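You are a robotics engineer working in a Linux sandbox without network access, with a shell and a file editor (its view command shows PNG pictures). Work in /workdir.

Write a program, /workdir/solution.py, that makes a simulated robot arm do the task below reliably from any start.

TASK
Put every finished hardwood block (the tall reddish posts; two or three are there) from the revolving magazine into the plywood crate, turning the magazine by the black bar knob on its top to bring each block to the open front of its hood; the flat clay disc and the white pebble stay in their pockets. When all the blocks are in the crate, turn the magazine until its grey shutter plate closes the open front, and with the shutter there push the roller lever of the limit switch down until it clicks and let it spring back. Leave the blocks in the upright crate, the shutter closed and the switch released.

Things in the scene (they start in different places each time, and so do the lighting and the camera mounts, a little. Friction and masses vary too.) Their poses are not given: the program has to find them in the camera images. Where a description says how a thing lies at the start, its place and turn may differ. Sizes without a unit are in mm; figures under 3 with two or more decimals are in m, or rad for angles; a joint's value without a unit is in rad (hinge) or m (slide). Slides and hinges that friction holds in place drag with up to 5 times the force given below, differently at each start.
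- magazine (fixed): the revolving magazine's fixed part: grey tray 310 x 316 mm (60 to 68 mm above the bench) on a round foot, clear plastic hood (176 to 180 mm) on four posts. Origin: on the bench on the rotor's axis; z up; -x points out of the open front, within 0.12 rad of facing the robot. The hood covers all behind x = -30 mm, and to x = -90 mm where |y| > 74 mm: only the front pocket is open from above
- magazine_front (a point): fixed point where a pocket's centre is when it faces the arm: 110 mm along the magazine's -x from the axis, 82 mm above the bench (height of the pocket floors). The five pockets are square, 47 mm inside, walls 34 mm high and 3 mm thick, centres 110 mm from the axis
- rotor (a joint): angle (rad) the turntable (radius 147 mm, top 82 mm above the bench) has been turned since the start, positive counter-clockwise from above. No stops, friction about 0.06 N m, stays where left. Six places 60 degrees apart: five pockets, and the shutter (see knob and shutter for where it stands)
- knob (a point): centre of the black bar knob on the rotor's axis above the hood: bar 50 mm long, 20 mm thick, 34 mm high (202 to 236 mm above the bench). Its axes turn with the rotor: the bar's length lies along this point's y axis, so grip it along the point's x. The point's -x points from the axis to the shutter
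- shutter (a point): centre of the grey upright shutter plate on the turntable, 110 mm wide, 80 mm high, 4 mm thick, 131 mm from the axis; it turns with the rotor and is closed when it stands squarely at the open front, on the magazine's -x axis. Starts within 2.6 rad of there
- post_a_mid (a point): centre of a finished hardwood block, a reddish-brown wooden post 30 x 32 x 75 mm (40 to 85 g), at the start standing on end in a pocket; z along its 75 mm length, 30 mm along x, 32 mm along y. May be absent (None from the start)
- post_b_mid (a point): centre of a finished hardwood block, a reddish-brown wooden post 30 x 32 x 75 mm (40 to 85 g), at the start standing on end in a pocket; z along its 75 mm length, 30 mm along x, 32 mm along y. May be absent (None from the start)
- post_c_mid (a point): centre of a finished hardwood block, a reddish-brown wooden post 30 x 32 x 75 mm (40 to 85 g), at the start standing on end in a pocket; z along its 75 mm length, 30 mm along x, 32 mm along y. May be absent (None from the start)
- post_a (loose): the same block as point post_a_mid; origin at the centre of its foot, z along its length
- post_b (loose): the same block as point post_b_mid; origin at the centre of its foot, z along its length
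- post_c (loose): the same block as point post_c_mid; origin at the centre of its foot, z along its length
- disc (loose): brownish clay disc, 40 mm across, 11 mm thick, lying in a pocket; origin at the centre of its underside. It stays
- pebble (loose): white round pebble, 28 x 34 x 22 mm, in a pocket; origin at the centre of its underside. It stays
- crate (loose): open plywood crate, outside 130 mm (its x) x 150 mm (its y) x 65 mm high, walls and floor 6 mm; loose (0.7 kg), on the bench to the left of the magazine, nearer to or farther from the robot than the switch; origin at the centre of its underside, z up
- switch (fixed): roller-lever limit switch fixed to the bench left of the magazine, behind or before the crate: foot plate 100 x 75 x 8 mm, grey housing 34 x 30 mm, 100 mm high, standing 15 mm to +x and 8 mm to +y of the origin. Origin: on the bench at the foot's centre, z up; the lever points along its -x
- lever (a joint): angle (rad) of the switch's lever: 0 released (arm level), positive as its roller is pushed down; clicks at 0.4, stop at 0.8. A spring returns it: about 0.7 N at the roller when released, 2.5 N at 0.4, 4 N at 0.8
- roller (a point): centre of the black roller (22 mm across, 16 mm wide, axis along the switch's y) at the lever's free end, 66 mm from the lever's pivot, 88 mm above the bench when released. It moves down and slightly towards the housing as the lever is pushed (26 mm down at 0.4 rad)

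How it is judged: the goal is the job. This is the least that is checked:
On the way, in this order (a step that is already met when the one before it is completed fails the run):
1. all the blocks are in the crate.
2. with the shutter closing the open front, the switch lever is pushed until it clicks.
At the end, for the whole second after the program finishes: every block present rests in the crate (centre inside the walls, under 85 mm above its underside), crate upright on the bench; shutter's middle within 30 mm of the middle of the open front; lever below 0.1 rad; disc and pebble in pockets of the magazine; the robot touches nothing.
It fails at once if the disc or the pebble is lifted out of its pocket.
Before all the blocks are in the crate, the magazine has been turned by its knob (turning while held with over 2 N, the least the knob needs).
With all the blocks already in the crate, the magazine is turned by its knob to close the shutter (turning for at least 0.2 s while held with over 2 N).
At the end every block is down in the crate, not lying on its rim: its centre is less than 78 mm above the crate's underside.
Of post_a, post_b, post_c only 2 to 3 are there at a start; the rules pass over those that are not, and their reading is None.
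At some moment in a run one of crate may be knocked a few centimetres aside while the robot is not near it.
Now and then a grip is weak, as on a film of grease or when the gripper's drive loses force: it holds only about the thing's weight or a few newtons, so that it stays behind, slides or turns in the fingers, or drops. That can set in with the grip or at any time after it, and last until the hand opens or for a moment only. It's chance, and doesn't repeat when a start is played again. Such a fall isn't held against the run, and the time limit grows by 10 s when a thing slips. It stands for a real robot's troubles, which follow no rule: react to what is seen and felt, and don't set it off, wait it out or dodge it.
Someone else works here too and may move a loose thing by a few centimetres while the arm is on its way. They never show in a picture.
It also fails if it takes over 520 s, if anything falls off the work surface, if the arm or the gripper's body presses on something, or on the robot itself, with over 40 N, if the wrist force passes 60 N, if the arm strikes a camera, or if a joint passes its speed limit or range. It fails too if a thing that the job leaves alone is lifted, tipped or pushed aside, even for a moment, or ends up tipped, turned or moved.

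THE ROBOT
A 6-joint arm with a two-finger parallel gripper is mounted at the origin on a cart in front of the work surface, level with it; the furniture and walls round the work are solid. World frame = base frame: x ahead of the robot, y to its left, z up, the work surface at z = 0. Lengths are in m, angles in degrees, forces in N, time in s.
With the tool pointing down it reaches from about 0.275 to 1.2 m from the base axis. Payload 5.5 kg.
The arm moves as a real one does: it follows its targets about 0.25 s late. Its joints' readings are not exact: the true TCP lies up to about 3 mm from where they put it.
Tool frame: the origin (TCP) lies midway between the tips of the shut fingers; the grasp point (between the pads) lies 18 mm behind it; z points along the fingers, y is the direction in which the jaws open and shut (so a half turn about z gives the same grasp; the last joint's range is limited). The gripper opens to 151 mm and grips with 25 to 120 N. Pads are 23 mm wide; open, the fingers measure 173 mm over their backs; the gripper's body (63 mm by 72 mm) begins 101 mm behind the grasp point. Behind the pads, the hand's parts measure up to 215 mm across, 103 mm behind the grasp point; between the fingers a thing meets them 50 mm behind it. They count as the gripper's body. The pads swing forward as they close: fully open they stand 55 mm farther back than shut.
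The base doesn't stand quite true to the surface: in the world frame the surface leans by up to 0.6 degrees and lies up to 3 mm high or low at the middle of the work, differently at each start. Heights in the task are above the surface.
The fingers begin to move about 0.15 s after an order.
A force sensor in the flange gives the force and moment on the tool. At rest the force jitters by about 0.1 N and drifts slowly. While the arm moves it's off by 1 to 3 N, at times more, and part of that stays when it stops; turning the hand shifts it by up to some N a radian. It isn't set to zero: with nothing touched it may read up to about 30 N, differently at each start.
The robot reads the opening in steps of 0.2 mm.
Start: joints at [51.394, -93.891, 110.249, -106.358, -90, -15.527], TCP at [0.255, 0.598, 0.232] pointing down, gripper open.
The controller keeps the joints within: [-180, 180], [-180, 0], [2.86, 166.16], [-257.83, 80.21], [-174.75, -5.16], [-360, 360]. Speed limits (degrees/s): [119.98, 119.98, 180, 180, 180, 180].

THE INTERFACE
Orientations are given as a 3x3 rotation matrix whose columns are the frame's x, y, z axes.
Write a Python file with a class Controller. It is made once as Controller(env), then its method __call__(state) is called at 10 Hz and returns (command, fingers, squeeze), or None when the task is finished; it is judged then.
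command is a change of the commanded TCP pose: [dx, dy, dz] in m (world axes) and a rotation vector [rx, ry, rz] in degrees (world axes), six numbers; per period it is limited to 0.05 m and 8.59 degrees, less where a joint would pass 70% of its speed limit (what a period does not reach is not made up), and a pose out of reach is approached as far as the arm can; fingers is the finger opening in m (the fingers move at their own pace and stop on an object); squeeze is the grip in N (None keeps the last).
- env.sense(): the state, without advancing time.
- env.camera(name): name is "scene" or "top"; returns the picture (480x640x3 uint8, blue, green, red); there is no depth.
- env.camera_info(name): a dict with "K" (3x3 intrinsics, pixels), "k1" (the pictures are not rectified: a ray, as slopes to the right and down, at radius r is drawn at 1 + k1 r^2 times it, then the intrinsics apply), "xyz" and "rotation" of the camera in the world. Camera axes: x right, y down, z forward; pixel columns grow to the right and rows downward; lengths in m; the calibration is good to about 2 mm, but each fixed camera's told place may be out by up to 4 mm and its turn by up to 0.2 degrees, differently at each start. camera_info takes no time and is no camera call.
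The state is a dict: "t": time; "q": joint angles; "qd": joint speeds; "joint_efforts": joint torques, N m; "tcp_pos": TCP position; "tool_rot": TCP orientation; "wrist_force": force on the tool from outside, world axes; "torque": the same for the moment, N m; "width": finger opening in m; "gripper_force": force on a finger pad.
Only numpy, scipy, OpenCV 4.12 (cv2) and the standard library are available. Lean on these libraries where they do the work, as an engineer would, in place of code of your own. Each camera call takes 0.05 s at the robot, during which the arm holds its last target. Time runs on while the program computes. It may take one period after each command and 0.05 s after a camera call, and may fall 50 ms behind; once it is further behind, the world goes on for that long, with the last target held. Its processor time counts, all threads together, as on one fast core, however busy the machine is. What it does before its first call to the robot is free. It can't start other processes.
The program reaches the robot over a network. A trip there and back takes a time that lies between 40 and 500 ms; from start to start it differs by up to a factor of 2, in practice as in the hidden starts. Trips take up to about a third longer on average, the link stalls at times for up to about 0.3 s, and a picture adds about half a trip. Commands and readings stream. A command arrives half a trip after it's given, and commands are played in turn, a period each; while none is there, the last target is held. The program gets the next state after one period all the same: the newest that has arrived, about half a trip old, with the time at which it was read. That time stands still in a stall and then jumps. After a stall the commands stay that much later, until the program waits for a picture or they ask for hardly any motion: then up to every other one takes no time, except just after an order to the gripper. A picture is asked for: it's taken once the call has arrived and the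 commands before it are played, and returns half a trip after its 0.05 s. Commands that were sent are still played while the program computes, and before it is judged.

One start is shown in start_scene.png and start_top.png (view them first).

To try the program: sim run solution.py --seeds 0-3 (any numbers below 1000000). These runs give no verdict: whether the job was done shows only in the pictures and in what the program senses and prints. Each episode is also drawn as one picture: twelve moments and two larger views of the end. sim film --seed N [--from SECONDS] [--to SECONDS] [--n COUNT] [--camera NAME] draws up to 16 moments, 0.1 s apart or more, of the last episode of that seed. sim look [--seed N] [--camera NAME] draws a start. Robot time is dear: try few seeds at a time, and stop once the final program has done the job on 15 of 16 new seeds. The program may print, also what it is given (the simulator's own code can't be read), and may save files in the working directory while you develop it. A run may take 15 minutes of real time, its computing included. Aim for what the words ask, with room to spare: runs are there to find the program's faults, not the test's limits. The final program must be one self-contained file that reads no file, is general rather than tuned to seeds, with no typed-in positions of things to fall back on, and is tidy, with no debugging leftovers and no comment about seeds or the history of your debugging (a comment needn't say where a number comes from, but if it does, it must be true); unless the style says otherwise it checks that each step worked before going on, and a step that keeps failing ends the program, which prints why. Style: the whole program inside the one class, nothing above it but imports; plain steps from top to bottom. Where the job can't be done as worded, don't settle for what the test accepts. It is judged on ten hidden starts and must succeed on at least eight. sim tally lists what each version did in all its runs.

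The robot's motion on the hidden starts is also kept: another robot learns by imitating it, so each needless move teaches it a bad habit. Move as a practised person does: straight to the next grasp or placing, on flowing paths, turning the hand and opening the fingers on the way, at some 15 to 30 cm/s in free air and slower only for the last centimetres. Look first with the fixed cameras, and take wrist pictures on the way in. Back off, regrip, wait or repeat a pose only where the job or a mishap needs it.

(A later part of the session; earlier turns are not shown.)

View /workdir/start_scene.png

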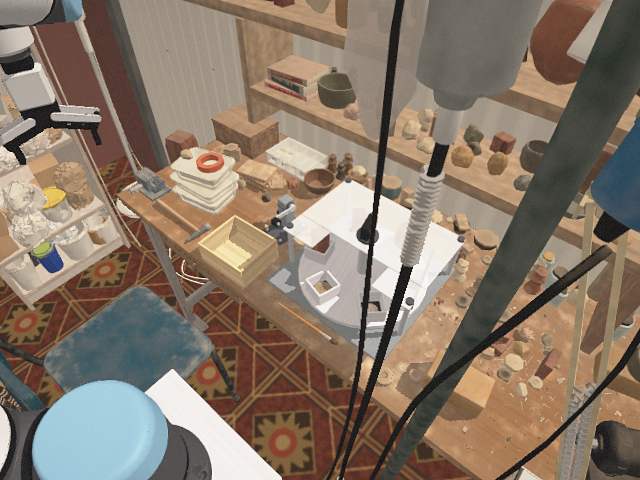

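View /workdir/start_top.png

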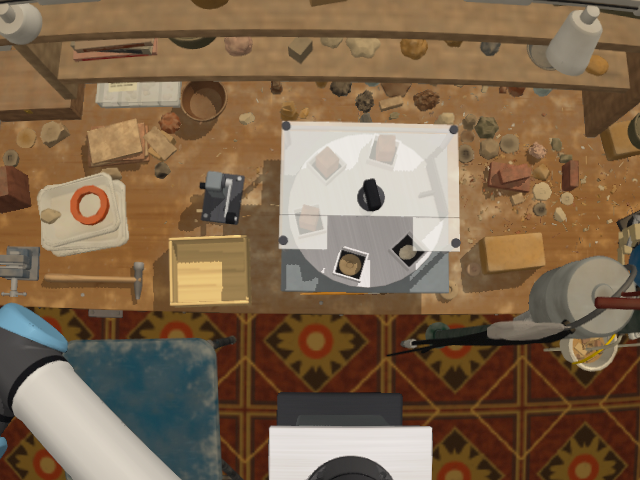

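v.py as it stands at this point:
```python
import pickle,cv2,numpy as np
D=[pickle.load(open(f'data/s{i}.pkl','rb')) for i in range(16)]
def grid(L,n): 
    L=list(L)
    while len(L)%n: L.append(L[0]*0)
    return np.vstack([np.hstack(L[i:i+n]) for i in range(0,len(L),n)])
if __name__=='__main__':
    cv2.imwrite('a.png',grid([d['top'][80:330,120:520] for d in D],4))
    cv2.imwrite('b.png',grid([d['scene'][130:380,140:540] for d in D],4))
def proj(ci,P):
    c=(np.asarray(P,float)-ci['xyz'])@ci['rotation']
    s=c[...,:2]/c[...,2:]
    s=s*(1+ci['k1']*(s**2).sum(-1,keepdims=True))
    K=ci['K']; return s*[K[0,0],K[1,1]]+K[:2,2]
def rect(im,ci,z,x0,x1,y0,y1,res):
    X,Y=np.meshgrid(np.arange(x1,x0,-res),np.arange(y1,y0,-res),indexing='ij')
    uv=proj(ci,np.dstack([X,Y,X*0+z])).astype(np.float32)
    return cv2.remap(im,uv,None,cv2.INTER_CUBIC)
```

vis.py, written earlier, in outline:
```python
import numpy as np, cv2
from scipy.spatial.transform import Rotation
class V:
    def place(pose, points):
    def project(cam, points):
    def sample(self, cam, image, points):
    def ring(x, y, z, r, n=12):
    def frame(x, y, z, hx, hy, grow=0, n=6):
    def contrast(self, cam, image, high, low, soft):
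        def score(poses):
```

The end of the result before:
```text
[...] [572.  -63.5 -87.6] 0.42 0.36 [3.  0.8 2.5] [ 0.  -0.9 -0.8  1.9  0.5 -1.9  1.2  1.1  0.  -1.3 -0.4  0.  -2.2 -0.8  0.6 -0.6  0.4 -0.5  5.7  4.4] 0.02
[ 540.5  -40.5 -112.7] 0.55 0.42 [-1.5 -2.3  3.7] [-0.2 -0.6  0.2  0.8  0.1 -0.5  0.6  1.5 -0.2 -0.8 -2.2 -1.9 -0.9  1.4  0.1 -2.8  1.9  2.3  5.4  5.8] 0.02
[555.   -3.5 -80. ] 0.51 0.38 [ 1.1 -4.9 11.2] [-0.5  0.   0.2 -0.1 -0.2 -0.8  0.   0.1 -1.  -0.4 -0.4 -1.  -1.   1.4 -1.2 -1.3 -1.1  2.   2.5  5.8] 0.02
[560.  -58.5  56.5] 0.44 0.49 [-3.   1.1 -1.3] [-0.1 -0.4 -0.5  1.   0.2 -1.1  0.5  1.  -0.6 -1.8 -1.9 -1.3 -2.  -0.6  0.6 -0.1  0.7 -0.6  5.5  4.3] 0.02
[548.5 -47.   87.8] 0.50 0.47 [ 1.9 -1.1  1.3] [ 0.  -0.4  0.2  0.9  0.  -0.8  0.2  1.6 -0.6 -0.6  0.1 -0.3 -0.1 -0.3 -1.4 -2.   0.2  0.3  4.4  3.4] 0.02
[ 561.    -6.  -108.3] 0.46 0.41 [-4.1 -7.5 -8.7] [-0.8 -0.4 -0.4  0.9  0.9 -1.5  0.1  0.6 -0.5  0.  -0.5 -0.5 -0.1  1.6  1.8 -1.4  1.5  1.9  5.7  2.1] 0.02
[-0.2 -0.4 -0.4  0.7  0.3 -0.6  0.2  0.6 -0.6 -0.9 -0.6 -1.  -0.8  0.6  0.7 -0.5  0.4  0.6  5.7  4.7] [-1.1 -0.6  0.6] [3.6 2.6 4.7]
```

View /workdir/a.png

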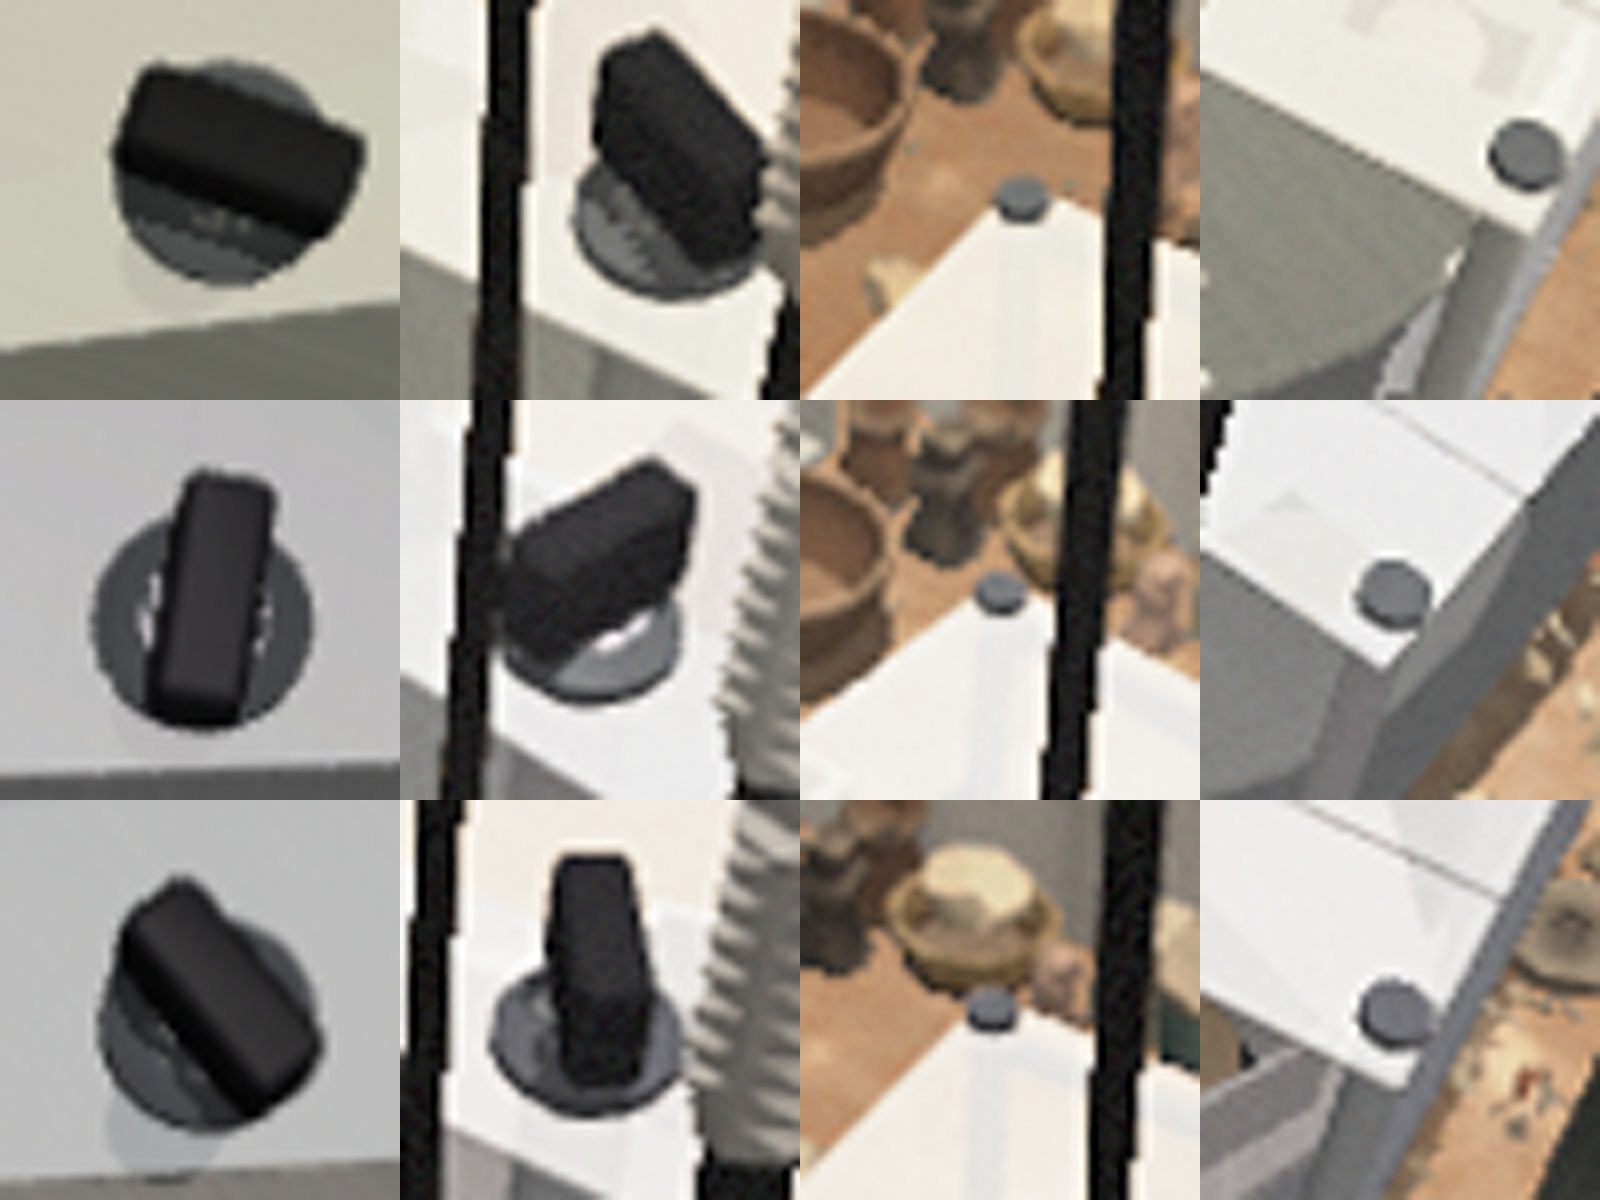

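```bash
cd /workdir; cat >> vis.py <<'E'
    @staticmethod
    def unproject(cam, pixels, z):
        rays = cv2.undistortPoints(np.asarray(pixels, float).reshape(-1, 1, 2), cam["K"], np.array([cam["k1"], 0, 0, 0]))[:, 0]
        rays = np.c_[rays, np.ones(len(rays))] @ cam["rotation"].T
        return cam["xyz"] + rays * (z - cam["xyz"][2]) / rays[:, 2:]
    @staticmethod
    def local(pose, points):
        c, s = np.cos(pose[2]), np.sin(pose[2])
        return (np.asarray(points)[..., :2] - pose[:2]) @ np.array([[c, -s], [s, c]])
    @staticmethod
    def bench(z):
        x, y = np.mgrid[.28:.80:.003, -.30:.50:.003]
        return np.dstack([x, y, np.full_like(x, z)])
    def patch(self, cam, point, half):
        u, v = np.clip(self.project(cam, point).round().astype(int), half, [639 - half, 479 - half])
        return np.mgrid[u - half:u + half + 1, v - half:v + half + 1].reshape(2, -1).T
    def cover(self, cam, pixels, centres, axes):
        """centres (n,3), axes (n,3,3) rows = half axes"""
        c = self.project(cam, centres)
        g = (self.project(cam, centres[:, None] + axes) - self.project(cam, centres[:, None] - axes)) / 2
        n = g[..., ::-1] * np.float32([1, -1]) / (np.linalg.norm(g, axis=-1, keepdims=True) + 1e-6)
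        reach = np.abs(n @ g.transpose(0, 2, 1)).sum(-1, keepdims=True)
        d = np.abs(n @ pixels.T.astype(np.float32) - n @ c[..., None]) - reach
        return np.clip(.5 - .7 * d.max(1), 0, 1)
    def upright(self, cam, pixels, poses, hx, hy, z0, z1):
        p = self.place(poses, [[0, 0, (z0 + z1) / 2], [hx, 0, (z0 + z1) / 2], [0, hy, (z0 + z1) / 2], [0, 0, z1]])
        return self.cover(cam, pixels, p[:, 0], p[:, 1:] - p[:, :1])
    @staticmethod
    def likeness(models, seen):
        models, seen = models - models.mean(-1, keepdims=True), seen - seen.mean()
        return models @ seen / (np.linalg.norm(models, axis=-1) * np.linalg.norm(seen) + 1e-9)
    def cap_score(self, cam):
        caps = [(x, y) for x in (.127, -.078) for y in (-.1495, .1495)]
        hood, cap = (np.vstack([self.ring(x, y, .182, r) for x, y in caps]) for r in (.0095, .005))
        return self.contrast(cam, cam["image"][..., 2].copy(), hood, cap, 60)
    def find_magazine(self, top):
        grid = self.bench(.2)
        white = self.sample(top, top["image"], grid).min(2)
        x, y, _ = grid.reshape(-1, 3)[(cv2.blur(white, (61, 61)) - cv2.blur(white, (11, 11))).argmax()]
        return self.search(self.cap_score(top), (x, y, 0), (.016, .016, .3), (.004, .004, .02))
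    def pocket_score(self, top):
        rim, inside = self.frame(-.11, 0, .116, .025, .025), self.frame(-.11, 0, .116, .025, .025, -.004)
        return self.contrast(top, top["image"][..., 0].copy(), rim, inside, 8)
    def find_rotor(self, top):
        px = self.patch(top, np.r_[self.magazine[:2], .22], 22)
        grey = top["image"][px[:, 1], px[:, 0]].mean(1)
        black = np.percentile(grey, 8)
        dark = np.clip((black - grey) / (np.median(grey) - black), -.2, 0)
        bar, fit = self.search(lambda p: self.likeness(self.upright(top, px, p, .01, .025, .202, .234), dark), self.magazine, (.002, .002, np.pi / 2), (.002, .002, .1))
        one = self.pocket_score(top)
        five = lambda p: np.mean([one(p + [0, 0, k * np.pi / 3]) for k in range(1, 6)], 0)
        r = [self.search(five, np.r_[self.magazine[:2], bar[2] + h], (.002, .002, .2), (.002, .002, .02)) for h in (0, np.pi)]
        r.sort(key=lambda a: -a[1])
        print('bar', (bar - self.magazine)[:2] * 1e3, '%.2f' % fit, 'pock', (r[0][0] - self.magazine)[:2] * 1e3, '%.2f %.2f' % (r[0][1], r[1][1]), 'da %.1f' % np.degrees((r[0][0][2] - bar[2] + 1) % np.pi - 1), end=' ')
        return r[0][0]
    def find_block(self, top, pocket):
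        centre = self.place(pocket, [-.11, 0, .135])[0]
        px = self.patch(top, centre, 20)
        x, y = self.local(self.magazine, self.unproject(top, px, .178)).T
        under = np.maximum(x + .03, np.minimum(x + .09, np.abs(y) - .074))
        px, under = px[np.abs(under) > .003], under[np.abs(under) > .003] > 0
        red = top["red"][px[:, 1], px[:, 0]]
        off = np.abs(self.local(pocket, self.unproject(top, px, .116)) - [-.11, 0]).max(1)
        for part, gain in ((under, 5), (~under, 1)):
            if (part & (off > .024)).any():
                red[part] = gain * (red[part] - np.percentile(red[part & (off > .024)], 40))
        red = np.clip(red, -5, 25)
        def model(p):
            return np.maximum(self.upright(top, px, p, .0155, .0155, .116, .157), self.upright(top, px, p, .0155, .0155, .082, .157) * (off < .0235))
        pose, fit = self.search(lambda p: self.likeness(model(p), red), np.r_[centre[:2], pocket[2]], (.006, .006, np.pi / 4), (.003, .003, np.pi / 16))
        m = model(pose[None])[0]
        return pose, fit, red @ m / m.sum()
    def crate_score(self, cam):
        rim = self.frame(0, 0, .065, .062, .072, 0, 10)
        beside = np.vstack([self.frame(0, 0, .065, .062, .072, g, 10) for g in (-.0055, .0055)])
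        return self.contrast(cam, cam["image"][..., 1].copy(), np.vstack([rim, rim]), beside, 25)
    def find_crate(self, top):
        grid = self.bench(.065)
        yellow = self.sample(top, top["image"], grid) @ np.float32([-.6, 1, 0])
        ridge = np.minimum(cv2.morphologyEx(yellow, cv2.MORPH_TOPHAT, np.ones((5, 5))), 25)
        best = []
        for yaw in np.arange(-np.pi / 2, np.pi / 2, .07):
            i, j, _ = (self.place((0, 0, yaw), self.frame(0, 0, 0, .062, .072, 0, 30)) / .003 + 35).round().astype(int).T
            kernel = np.zeros((71, 71), np.float32); kernel[i, j] = 1
            votes = cv2.filter2D(ridge, -1, kernel / kernel.sum(), borderType=cv2.BORDER_CONSTANT)
            best.append((votes.max(), *grid.reshape(-1, 3)[votes.argmax(), :2], yaw))
        return self.search(self.crate_score(top), max(best)[1:], (.004, .004, .06), (.002, .002, .03))
    def find_switch(self, top):
        grid = self.bench(.02)
        im = top["image"]
        grey = (im[..., 0] + 5) / (im[..., 2] + 5)
        plate = (self.sample(top, grey, grid) > .75) & (self.sample(top, im, grid)[..., 1] < .7 * 200)
        side = self.local(self.magazine, grid)[..., 1]
        votes = cv2.blur((plate & (side > .17)).astype(np.float32), (31, 25)) * (side < .42)
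        x, y, _ = grid.reshape(-1, 3)[votes.argmax()]
        outline = self.contrast(top, grey, *(self.frame(0, 0, .008, .05, .0375, g, 10) for g in (-.003, .003)), .2)
        foot, fit = self.search(outline, (x, y, 0), (.02, .02, .7), (.004, .004, .07))
        return foot, fit
E
cat > t.py <<'E'
from v import *
from vis import V
import time
s=V(); np.set_printoptions(precision=1,suppress=True,linewidth=200)
L=[];S=[]
for i,d in enumerate(D):
    t=time.process_time()
    c=dict(d['top_i'],image=d['top'].astype(np.float32))
    s.magazine,v=s.find_magazine(c)
    w=np.median(s.sample(c,c['image'],s.place(s.magazine,s.ring(.04,0,.18,.06,40))[None])[0],0)
    c['image']*=200/w; c['red']=c['image']@np.float32([.8,-1.8,1])
    print(i,'%.2f'%v,end=' ')
    r=s.find_rotor(c)
    im=cv2.resize(d['top'],None,fx=2,fy=2,interpolation=cv2.INTER_CUBIC)
    def dr(P,col):
        for u in s.project(c,P): cv2.circle(im,tuple(np.round(u*2+.5).astype(int)),1,col,-1)
    dr(s.place(r,s.frame(-.131,0,.162,.002,.055)),(255,0,0))
    for k in range(1,6):
        pk=r+[0,0,k*np.pi/3]
        p,f,a=s.find_block(c,pk); print('(%.2f %.0f)'%(f,a),end='')
        if a>10: dr(s.place(p,s.frame(0,0,.157,.0155,.0155,0,3)),(0,255,0)); print((s.local(pk,p)+[.11,0])*1e3,int(np.degrees(p[2]-pk[2])),end='')
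    p,f=s.find_crate(c); print('\n   crate',p*1e3,'%.2f'%f,end=' '); dr(s.place(p,s.frame(0,0,.065,.062,.072)),(0,0,255))
    p,f=s.find_switch(c); print('sw',p*1e3,'%.2f'%f,'%.2f'%(time.process_time()-t)); dr(s.place(p,s.frame(0,0,.008,.05,.0375)),(0,255,255))
    x,y=np.mgrid[.08:-.08:-.00025,.08:-.08:-.00025]
    S.append(s.sample(c,c['image'],s.place(p,np.dstack([x,y,x*0+.088])).reshape(*x.shape,3)))
    L.append(im[200:660,300:1020])
cv2.imwrite('a.png',grid([L[i] for i in (0,1,3,6,9,10,11,13,14)],3)); cv2.imwrite('b.png',np.mean(S,0))
E
OMP_NUM_THREADS=1 OPENBLAS_NUM_THREADS=1 python3 t.py
```

View /workdir/a.png

View /workdir/b.png

```text
0 0.53 bar [-3.5 -1. ] 0.91 pock [-2.8  0.7] 0.63 0.56 da -1.1 (0.63 15)[-0.3  0.2] -43(0.63 15)[2.3 1.8] -23(-0.08 2)(0.32 4)(0.40 2)
   crate [ 581.   256.3 -115.8] 0.58 sw [273.  299.  -17.5] 0.42 0.21
1 0.51 bar [-2.5  0. ] 0.93 pock [-2.5  0.3] 0.61 0.52 da 1.0 (0.93 23)[-1.8 -1. ] -16(0.43 10)[-9.7 10.3] 11(0.10 3)(0.82 23)[-0.9  1.2] 18(0.24 6)
   crate [451.8 227.5 -45.8] 0.67 sw [268.  301.   26.3] 0.41 0.18
2 0.56 bar [-3.2 -1. ] 0.88 pock [-2.2  0.8] 0.73 0.56 da -0.1 (-0.04 1)(-0.09 -1)(0.77 15)[-2.2  2. ] -23(0.85 20)[0.9 0.6] 0(0.19 5)
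   crate [ 600.2  269.3 -174.5] 0.72 sw [271.5 294.5 -52.5] 0.43 0.18
3 0.56 bar [-3.5  0. ] 0.92 pock [-2.5 -0.3] 0.62 0.58 da 0.9 (0.92 22)[2.  1.7] 4(0.09 1)(0.26 6)(0.77 20)[-2.7 -0.3] 32(0.75 22)[0.9 2.5] -19
   crate [633.  244.3 -15.8] 0.54 sw [268.5 291.   26.3] 0.40 0.19
4 0.48 bar [-2.5  0. ] 0.96 pock [-2.8 -0.3] 0.80 0.68 da 0.0 (0.94 23)[ 0.7 -1.9] 28(-0.04 1)(0.11 2)(0.80 23)[ 0.5 -1.1] 5(-0.07 0)
   crate [461.  245.3  46.7] 0.70 sw [266.5 299.   43.8] 0.42 0.19
5 0.50 bar [-1.8  0. ] 0.89 pock [-2.2  0.3] 0.76 0.60 da 0.9 (0.26 4)(0.18 0)(0.89 20)[-1.3  0.2] -21(0.86 21)[ 0.5 -1.3] -47(0.72 21)[ 1.2 -1.2] 2
   crate [610.3 259.3   3. ] 0.72 sw [273. 336. 770.] 0.40 0.19
6 0.44 bar [-2.5  0. ] 0.92 pock [-2.8  0. ] 0.77 0.65 da 0.9 (-0.08 -0)(0.91 23)[-1.7  2.1] -2(0.15 1)(0.79 22)[-1.2 -0.2] -37(0.02 3)
   crate [625.2 269.   -8.3] 0.53 sw [275.  329.5 735. ] 0.37 0.18
7 0.51 bar [-3.8 -0.5] 0.89 pock [-2.5  0.3] 0.75 0.63 da 1.0 (0.16 6)(0.88 20)[0.5 1.5] -9(0.82 20)[-0.4  0.4] 12(-0.03 -1)(0.94 22)[-1.7 -2. ] 11
   crate [  444.3   290.2 -1534.5] 0.43 sw [272.5 298.    8.8] 0.43 0.17
8 0.54 bar [-2.5 -0.5] 0.89 pock [-3.5 -0.3] 0.71 0.65 da -0.7 (0.05 -0)(0.82 23)[-0.1  1.9] -8(0.33 7)(0.38 9)(0.86 24)[ 1.2 -1.4] -23
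   crate [589.5 250.5  -0.8] 0.68 sw [272.5 335.  735. ] 0.41 0.18
9 0.53 bar [-3.2  0.5] 0.84 pock [-2.5 -0.5] 0.75 0.60 da -1.1 (-0.02 3)(0.90 22)[ 1.9 -2.9] 19(0.92 20)[-1.9 -1.8] -25(-0.23 -1)(0.05 1)
   crate [ 603.3  215.8 -233.3] 0.64 sw [269.5 295.5  -8.8] 0.42 0.18
10 0.44 bar [-1.8 -0.8] 0.93 pock [-2.5  0. ] 0.76 0.63 da 0.7 (-0.06 2)(0.84 23)[-1.7 -1. ] -30(0.80 22)[1.1 2.5] -26(-0.20 -1)(0.90 19)[ 1.3 -1.4] 11
   crate [451.  249.   -0.8] 0.76 sw [276. 338. 735.] 0.35 0.19
11 0.56 bar [-3.5  0.5] 0.93 pock [-2.5 -0.3] 0.70 0.62 da -0.4 (0.90 20)[1.2 1.9] 22(0.10 1)(0.51 11)[-5.  5.] 16(0.29 5)(0.86 22)[2.  1.4] 37
   crate [448.  254.3  61.7] 0.66 sw [260.5 292.5  -8.8] 0.41 0.19
12 0.51 bar [-2.8  1.3] 0.93 pock [-1.2  0.7] 0.81 0.67 da 0.0 (0.94 22)[ 0.2 -1.9] -30(-0.16 -1)(0.90 21)[-3.6 -1.2] 14(0.05 3)(0.06 3)
   crate [457.5 271.5  39.2] 0.59 sw [277. 333. 700.] 0.39 0.19
13 0.45 bar [-2.2 -0.3] 0.89 pock [-3.5 -0.5] 0.68 0.52 da -0.7 (0.36 10)(0.82 24)[-0.2 -2.4] 0(0.90 22)[-0.7  3.5] 14(0.94 21)[ 1.2 -1.1] -23(0.36 8)
   crate [625.  223.8  16.7] 0.58 sw [273.  293.5  -8.8] 0.40 0.18
14 0.51 bar [-3.2  0.5] 0.87 pock [-2.8 -1. ] 0.70 0.58 da 0.1 (0.11 2)(0.74 18)[-1.9 -2.3] -4(0.11 3)(0.90 22)[-0.5 -0. ] -30(-0.05 -0)
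   crate [ 446.3  266.3 -104.5] 0.77 sw [270.5 334.  726.3] 0.37 0.18
15 0.47 bar [-3.2  0. ] 0.85 pock [-2.   1.5] 0.70 0.61 da -0.3 (0.90 20)[-0.4  0.1] -14(-0.01 1)(0.81 19)[-2.3  1.3] -29(-0.09 1)(-0.08 -1)
   crate [446.8 284.    6.7] 0.69 sw [263.5 297.   87.5] 0.40 0.19
[ WARN:0@3.450] global loadsave.cpp:1063 imwrite_ Unsupported depth image for selected encoder is fallbacked to CV_8U.
```

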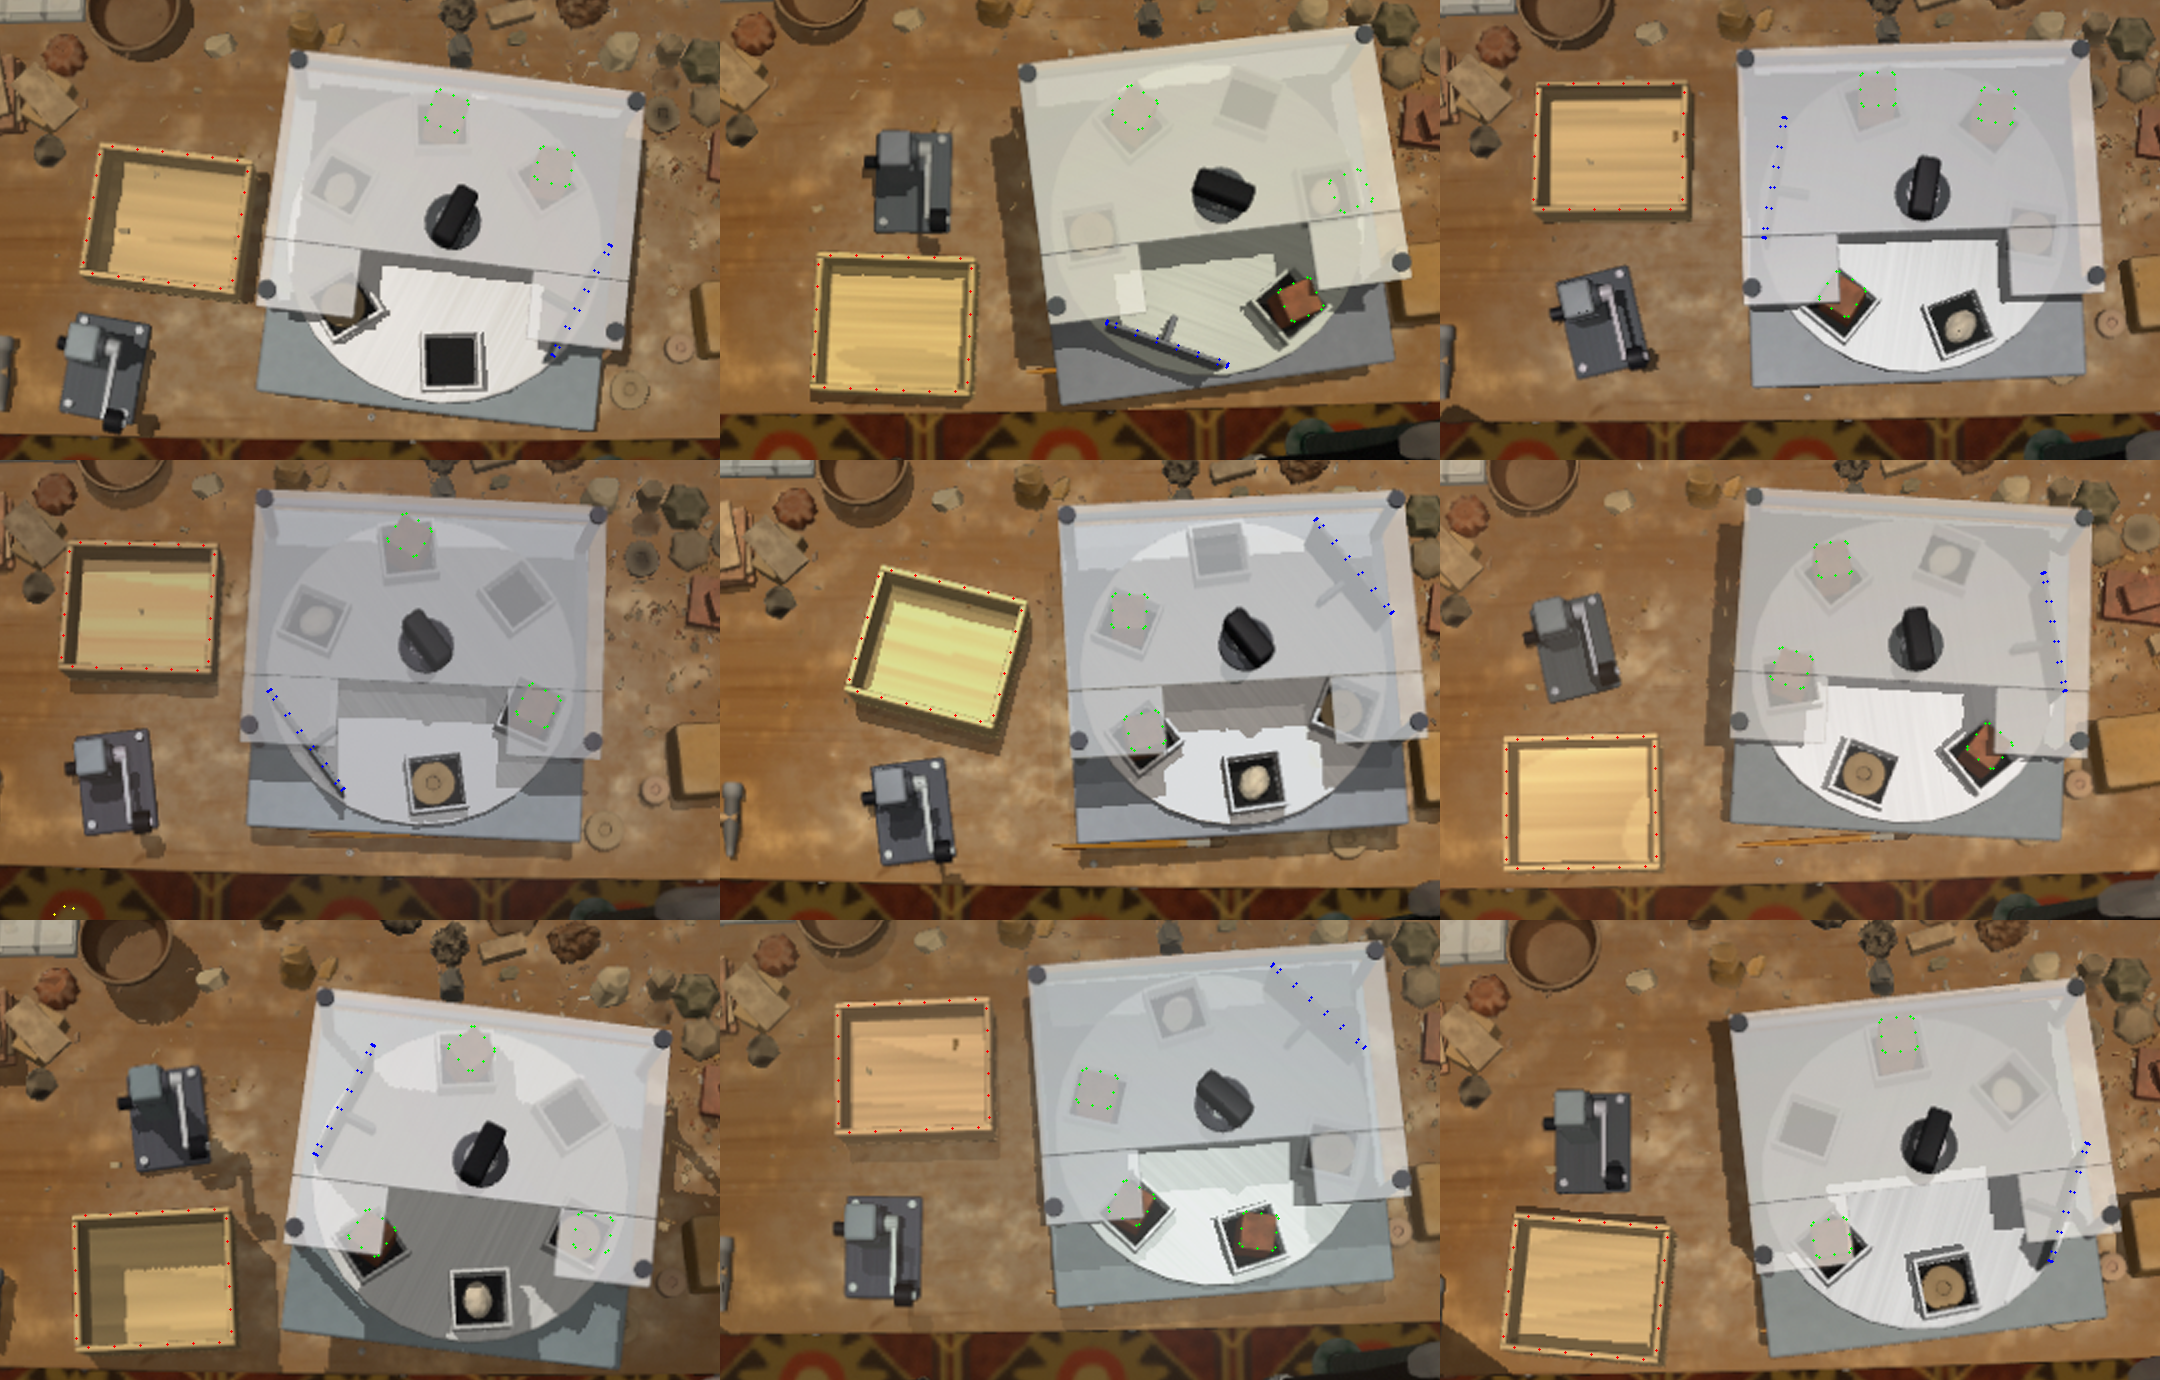

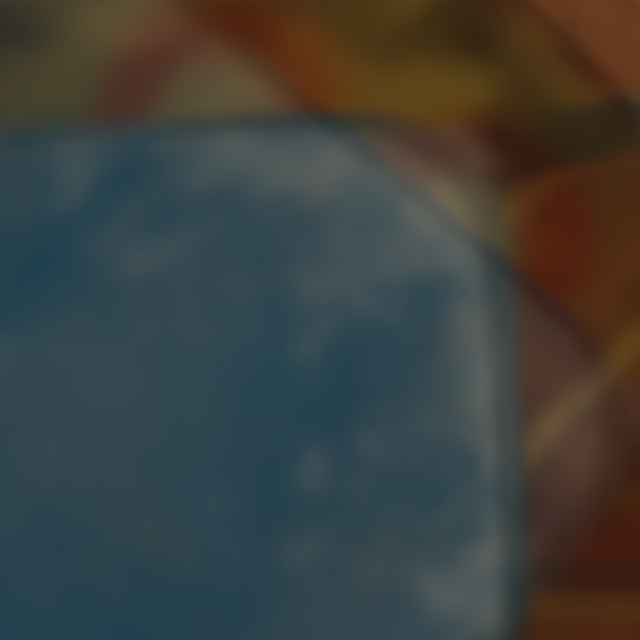

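```bash
cd /workdir; python3 - <<'E'
s=open('vis.py').read()
s=s.replace("(.127, -.078) for y in (-.1495, .1495)","(.130, -.075) for y in (-.15, .15)")
s=s.replace("rim, inside, 8)","rim, inside, 3)")
s=s.replace("""        px = self.patch(top, centre, 20)
""","""        px = self.patch(top, centre, 20)
        x, y = self.local(self.magazine, self.unproject(top, px, .068)).T
        px = px[(x < .135) & (np.abs(y) < .155)]
""")
s=s.replace("(.006, .006, np.pi / 4), (.003, .003, np.pi / 16)","(.004, .004, np.pi / 4), (.002, .002, np.pi / 16)")
s=s.replace("return self.search(self.crate_score(top), max(best)[1:], (.004, .004, .06), (.002, .002, .03))","return max((self.search(self.crate_score(top), b[1:], (.004, .004, .03), (.002, .002, .03)) for b in sorted(best)[-8:]), key=lambda f: f[1])")
s=s.replace("votes = cv2.blur((plate & (side > .17)).astype(np.float32), (31, 25)) * (side < .42)","plate = plate.astype(np.float32)\n        votes = (cv2.blur(plate, (25, 31)) - cv2.blur(plate, (45, 51))) * (side > .17)")
open('vis.py','w').write(s)
E
OMP_NUM_THREADS=1 OPENBLAS_NUM_THREADS=1 python3 t.py
```

View /workdir/b.png

```text
0 0.53 bar [-0.5 -1. ] 0.91 pock [0.2 0.5] 0.77 0.68 da -1.0 (0.64 15)[-0. -0.] -43(0.71 16)[-0.2  2.5] -23(-0.12 1)(0.29 4)(0.47 3)
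   crate [ 581.   256.3 -113.3] 0.58 sw [ 442.5  322.  -157.5] 0.64 0.21
1 0.50 bar [0.5 0. ] 0.93 pock [ 0.8 -0.5] 0.78 0.66 da 1.3 (0.93 22)[-1.5  0.6] -15(0.48 12)[-6.2  8.6] 5(-0.09 0)(0.84 23)[-1.2  1. ] 18(0.13 5)
   crate [451.8 227.5 -45.8] 0.67 sw [594.5 213.5 -26.3] 0.71 0.18
2 0.56 bar [-0.8 -1.5] 0.88 pock [0.2 0. ] 0.86 0.67 da 0.0 (-0.22 -1)(-0.25 -1)(0.75 15)[-2.2  2. ] -25(0.85 20)[0.8 0.3] 0(0.06 1)
   crate [ 600.3  269.3 -175.8] 0.72 sw [447.  280.5  26.3] 0.68 0.18
3 0.56 bar [-0.5  0. ] 0.92 pock [ 0.8 -0.5] 0.75 0.69 da 0.9 (0.92 22)[1.6 2. ] 4(-0.11 0)(0.26 6)(0.76 20)[-2.7 -0.3] 30(0.81 22)[0.4 2.5] -18
   crate [633.  244.3 -15.8] 0.54 sw [468.5 257.5 218.8] 0.68 0.18
4 0.48 bar [0.5 0. ] 0.96 pock [ 0.7 -0.3] 0.91 0.77 da 0.0 (0.94 23)[ 0.3 -2.1] 28(-0.19 0)(0.04 2)(0.85 21)[ 1.  -0.7] 7(-0.19 -1)
   crate [461.  245.3  46.7] 0.70 sw [608.5 268.5 -52.5] 0.69 0.18
5 0.49 bar [1.2 0. ] 0.89 pock [1.  0.3] 0.87 0.70 da 0.9 (0.27 4)(0.17 0)(0.88 20)[-1.6  0.4] -22(0.86 21)[ 0.6 -0.9] -49(0.91 22)[ 3.  -1.1] 2
   crate [610.3 259.3   5.5] 0.72 sw [438.5 282.  166.3] 0.67 0.18
6 0.45 bar [0.5 0. ] 0.92 pock [0.2 0.5] 0.88 0.74 da 1.0 (-0.16 -1)(0.91 23)[-2.3  2.3] -2(0.15 1)(0.93 22)[-1.9  1. ] -37(0.02 3)
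   crate [625.5 269.   -5.8] 0.53 sw [457.5 292.  157.5] 0.68 0.18
7 0.51 bar [-0.8 -1. ] 0.89 pock [ 0.5 -0.3] 0.87 0.72 da 1.0 (0.08 5)(0.88 20)[0.4 1.5] -8(0.82 20)[-0.5  0.5] 12(-0.17 -1)(0.94 22)[-1.7 -1.9] 11
   crate [451.8 280.5  36.7] 0.61 sw [598.5 266.5  17.5] 0.69 0.18
8 0.55 bar [ 0.5 -0.5] 0.89 pock [-1.  -0.5] 0.85 0.76 da -0.9 (0.06 -0)(0.86 22)[0.2 0.8] -5(0.40 9)(0.72 13)[ 5.9 -5.1] 5(0.86 24)[ 1.1 -1.2] -23
   crate [589.5 250.3   1.7] 0.69 sw [438.  238.5 -78.8] 0.61 0.18
9 0.53 bar [-0.2  0.5] 0.84 pock [ 0.5 -0.5] 0.86 0.69 da -1.0 (-0.01 2)(0.90 22)[ 2. -3.] 19(0.94 21)[-2.3 -1.7] -26(-0.35 -1)(-0.02 1)
   crate [ 603.3  215.5 -234.5] 0.64 sw [446.5 240.  148.8] 0.69 0.18
10 0.43 bar [ 1.2 -1.3] 0.93 pock [ 0.5 -0.5] 0.87 0.71 da 0.7 (-0.31 -1)(0.84 23)[-1.7 -0.9] -30(0.80 22)[1.3 2.4] -26(-0.31 -1)(0.90 19)[ 1.1 -1.5] 11
   crate [451.  249.   -0.8] 0.76 sw [614.5 261.5 192.5] 0.62 0.17
11 0.55 bar [-0.5  0. ] 0.93 pock [ 0.5 -1. ] 0.82 0.73 da -0.6 (0.91 21)[0.9 1.8] 23(0.09 1)(0.50 11)[-4.2  4.9] 19(0.26 5)(0.90 22)[1.5 0.7] 40
   crate [448.  254.3  61.7] 0.66 sw [614.  251.5 122.5] 0.64 0.17
12 0.51 bar [-0.2  0.8] 0.93 pock [ 1.2 -0.5] 0.92 0.76 da 0.3 (0.95 23)[-0.7 -1.6] -30(-0.37 -2)(0.90 21)[-3.  -0.2] 14(-0.04 2)(-0.10 0)
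   crate [457.5 271.5  39.2] 0.59 sw [609.  262.  -26.3] 0.68 0.17
13 0.45 bar [ 0.8 -0.3] 0.89 pock [-0.5 -0.5] 0.81 0.63 da -0.7 (0.27 6)(0.82 24)[-0.2 -2.4] 0(0.90 22)[-0.6  3.5] 14(0.94 21)[ 1.2 -1.1] -23(0.36 8)
   crate [625.  223.8  14.2] 0.58 sw [458. 261. -35.] 0.67 0.18
14 0.50 bar [-0.2  1. ] 0.87 pock [ 0.2 -0.3] 0.83 0.69 da 0.1 (0.05 2)(0.85 21)[ 0.4 -2.3] -7(-0.03 1)(0.91 22)[-0.3 -1.1] -28(-0.20 -1)
   crate [ 446.3  266.3 -104.5] 0.77 sw [596.5 268.  -17.5] 0.66 0.17
15 0.46 bar [-0.2  0. ] 0.85 pock [1.  1.5] 0.84 0.72 da -0.3 (0.90 20)[-0.3 -0.2] -14(-0.14 0)(0.81 18)[-2.3  1.5] -29(-0.31 -3)(-0.15 -2)
   crate [446.8 284.    6.7] 0.69 sw [611.  289.5 183.8] 0.59 0.17
[ WARN:0@3.393] global loadsave.cpp:1063 imwrite_ Unsupported depth image for selected encoder is fallbacked to CV_8U.
```

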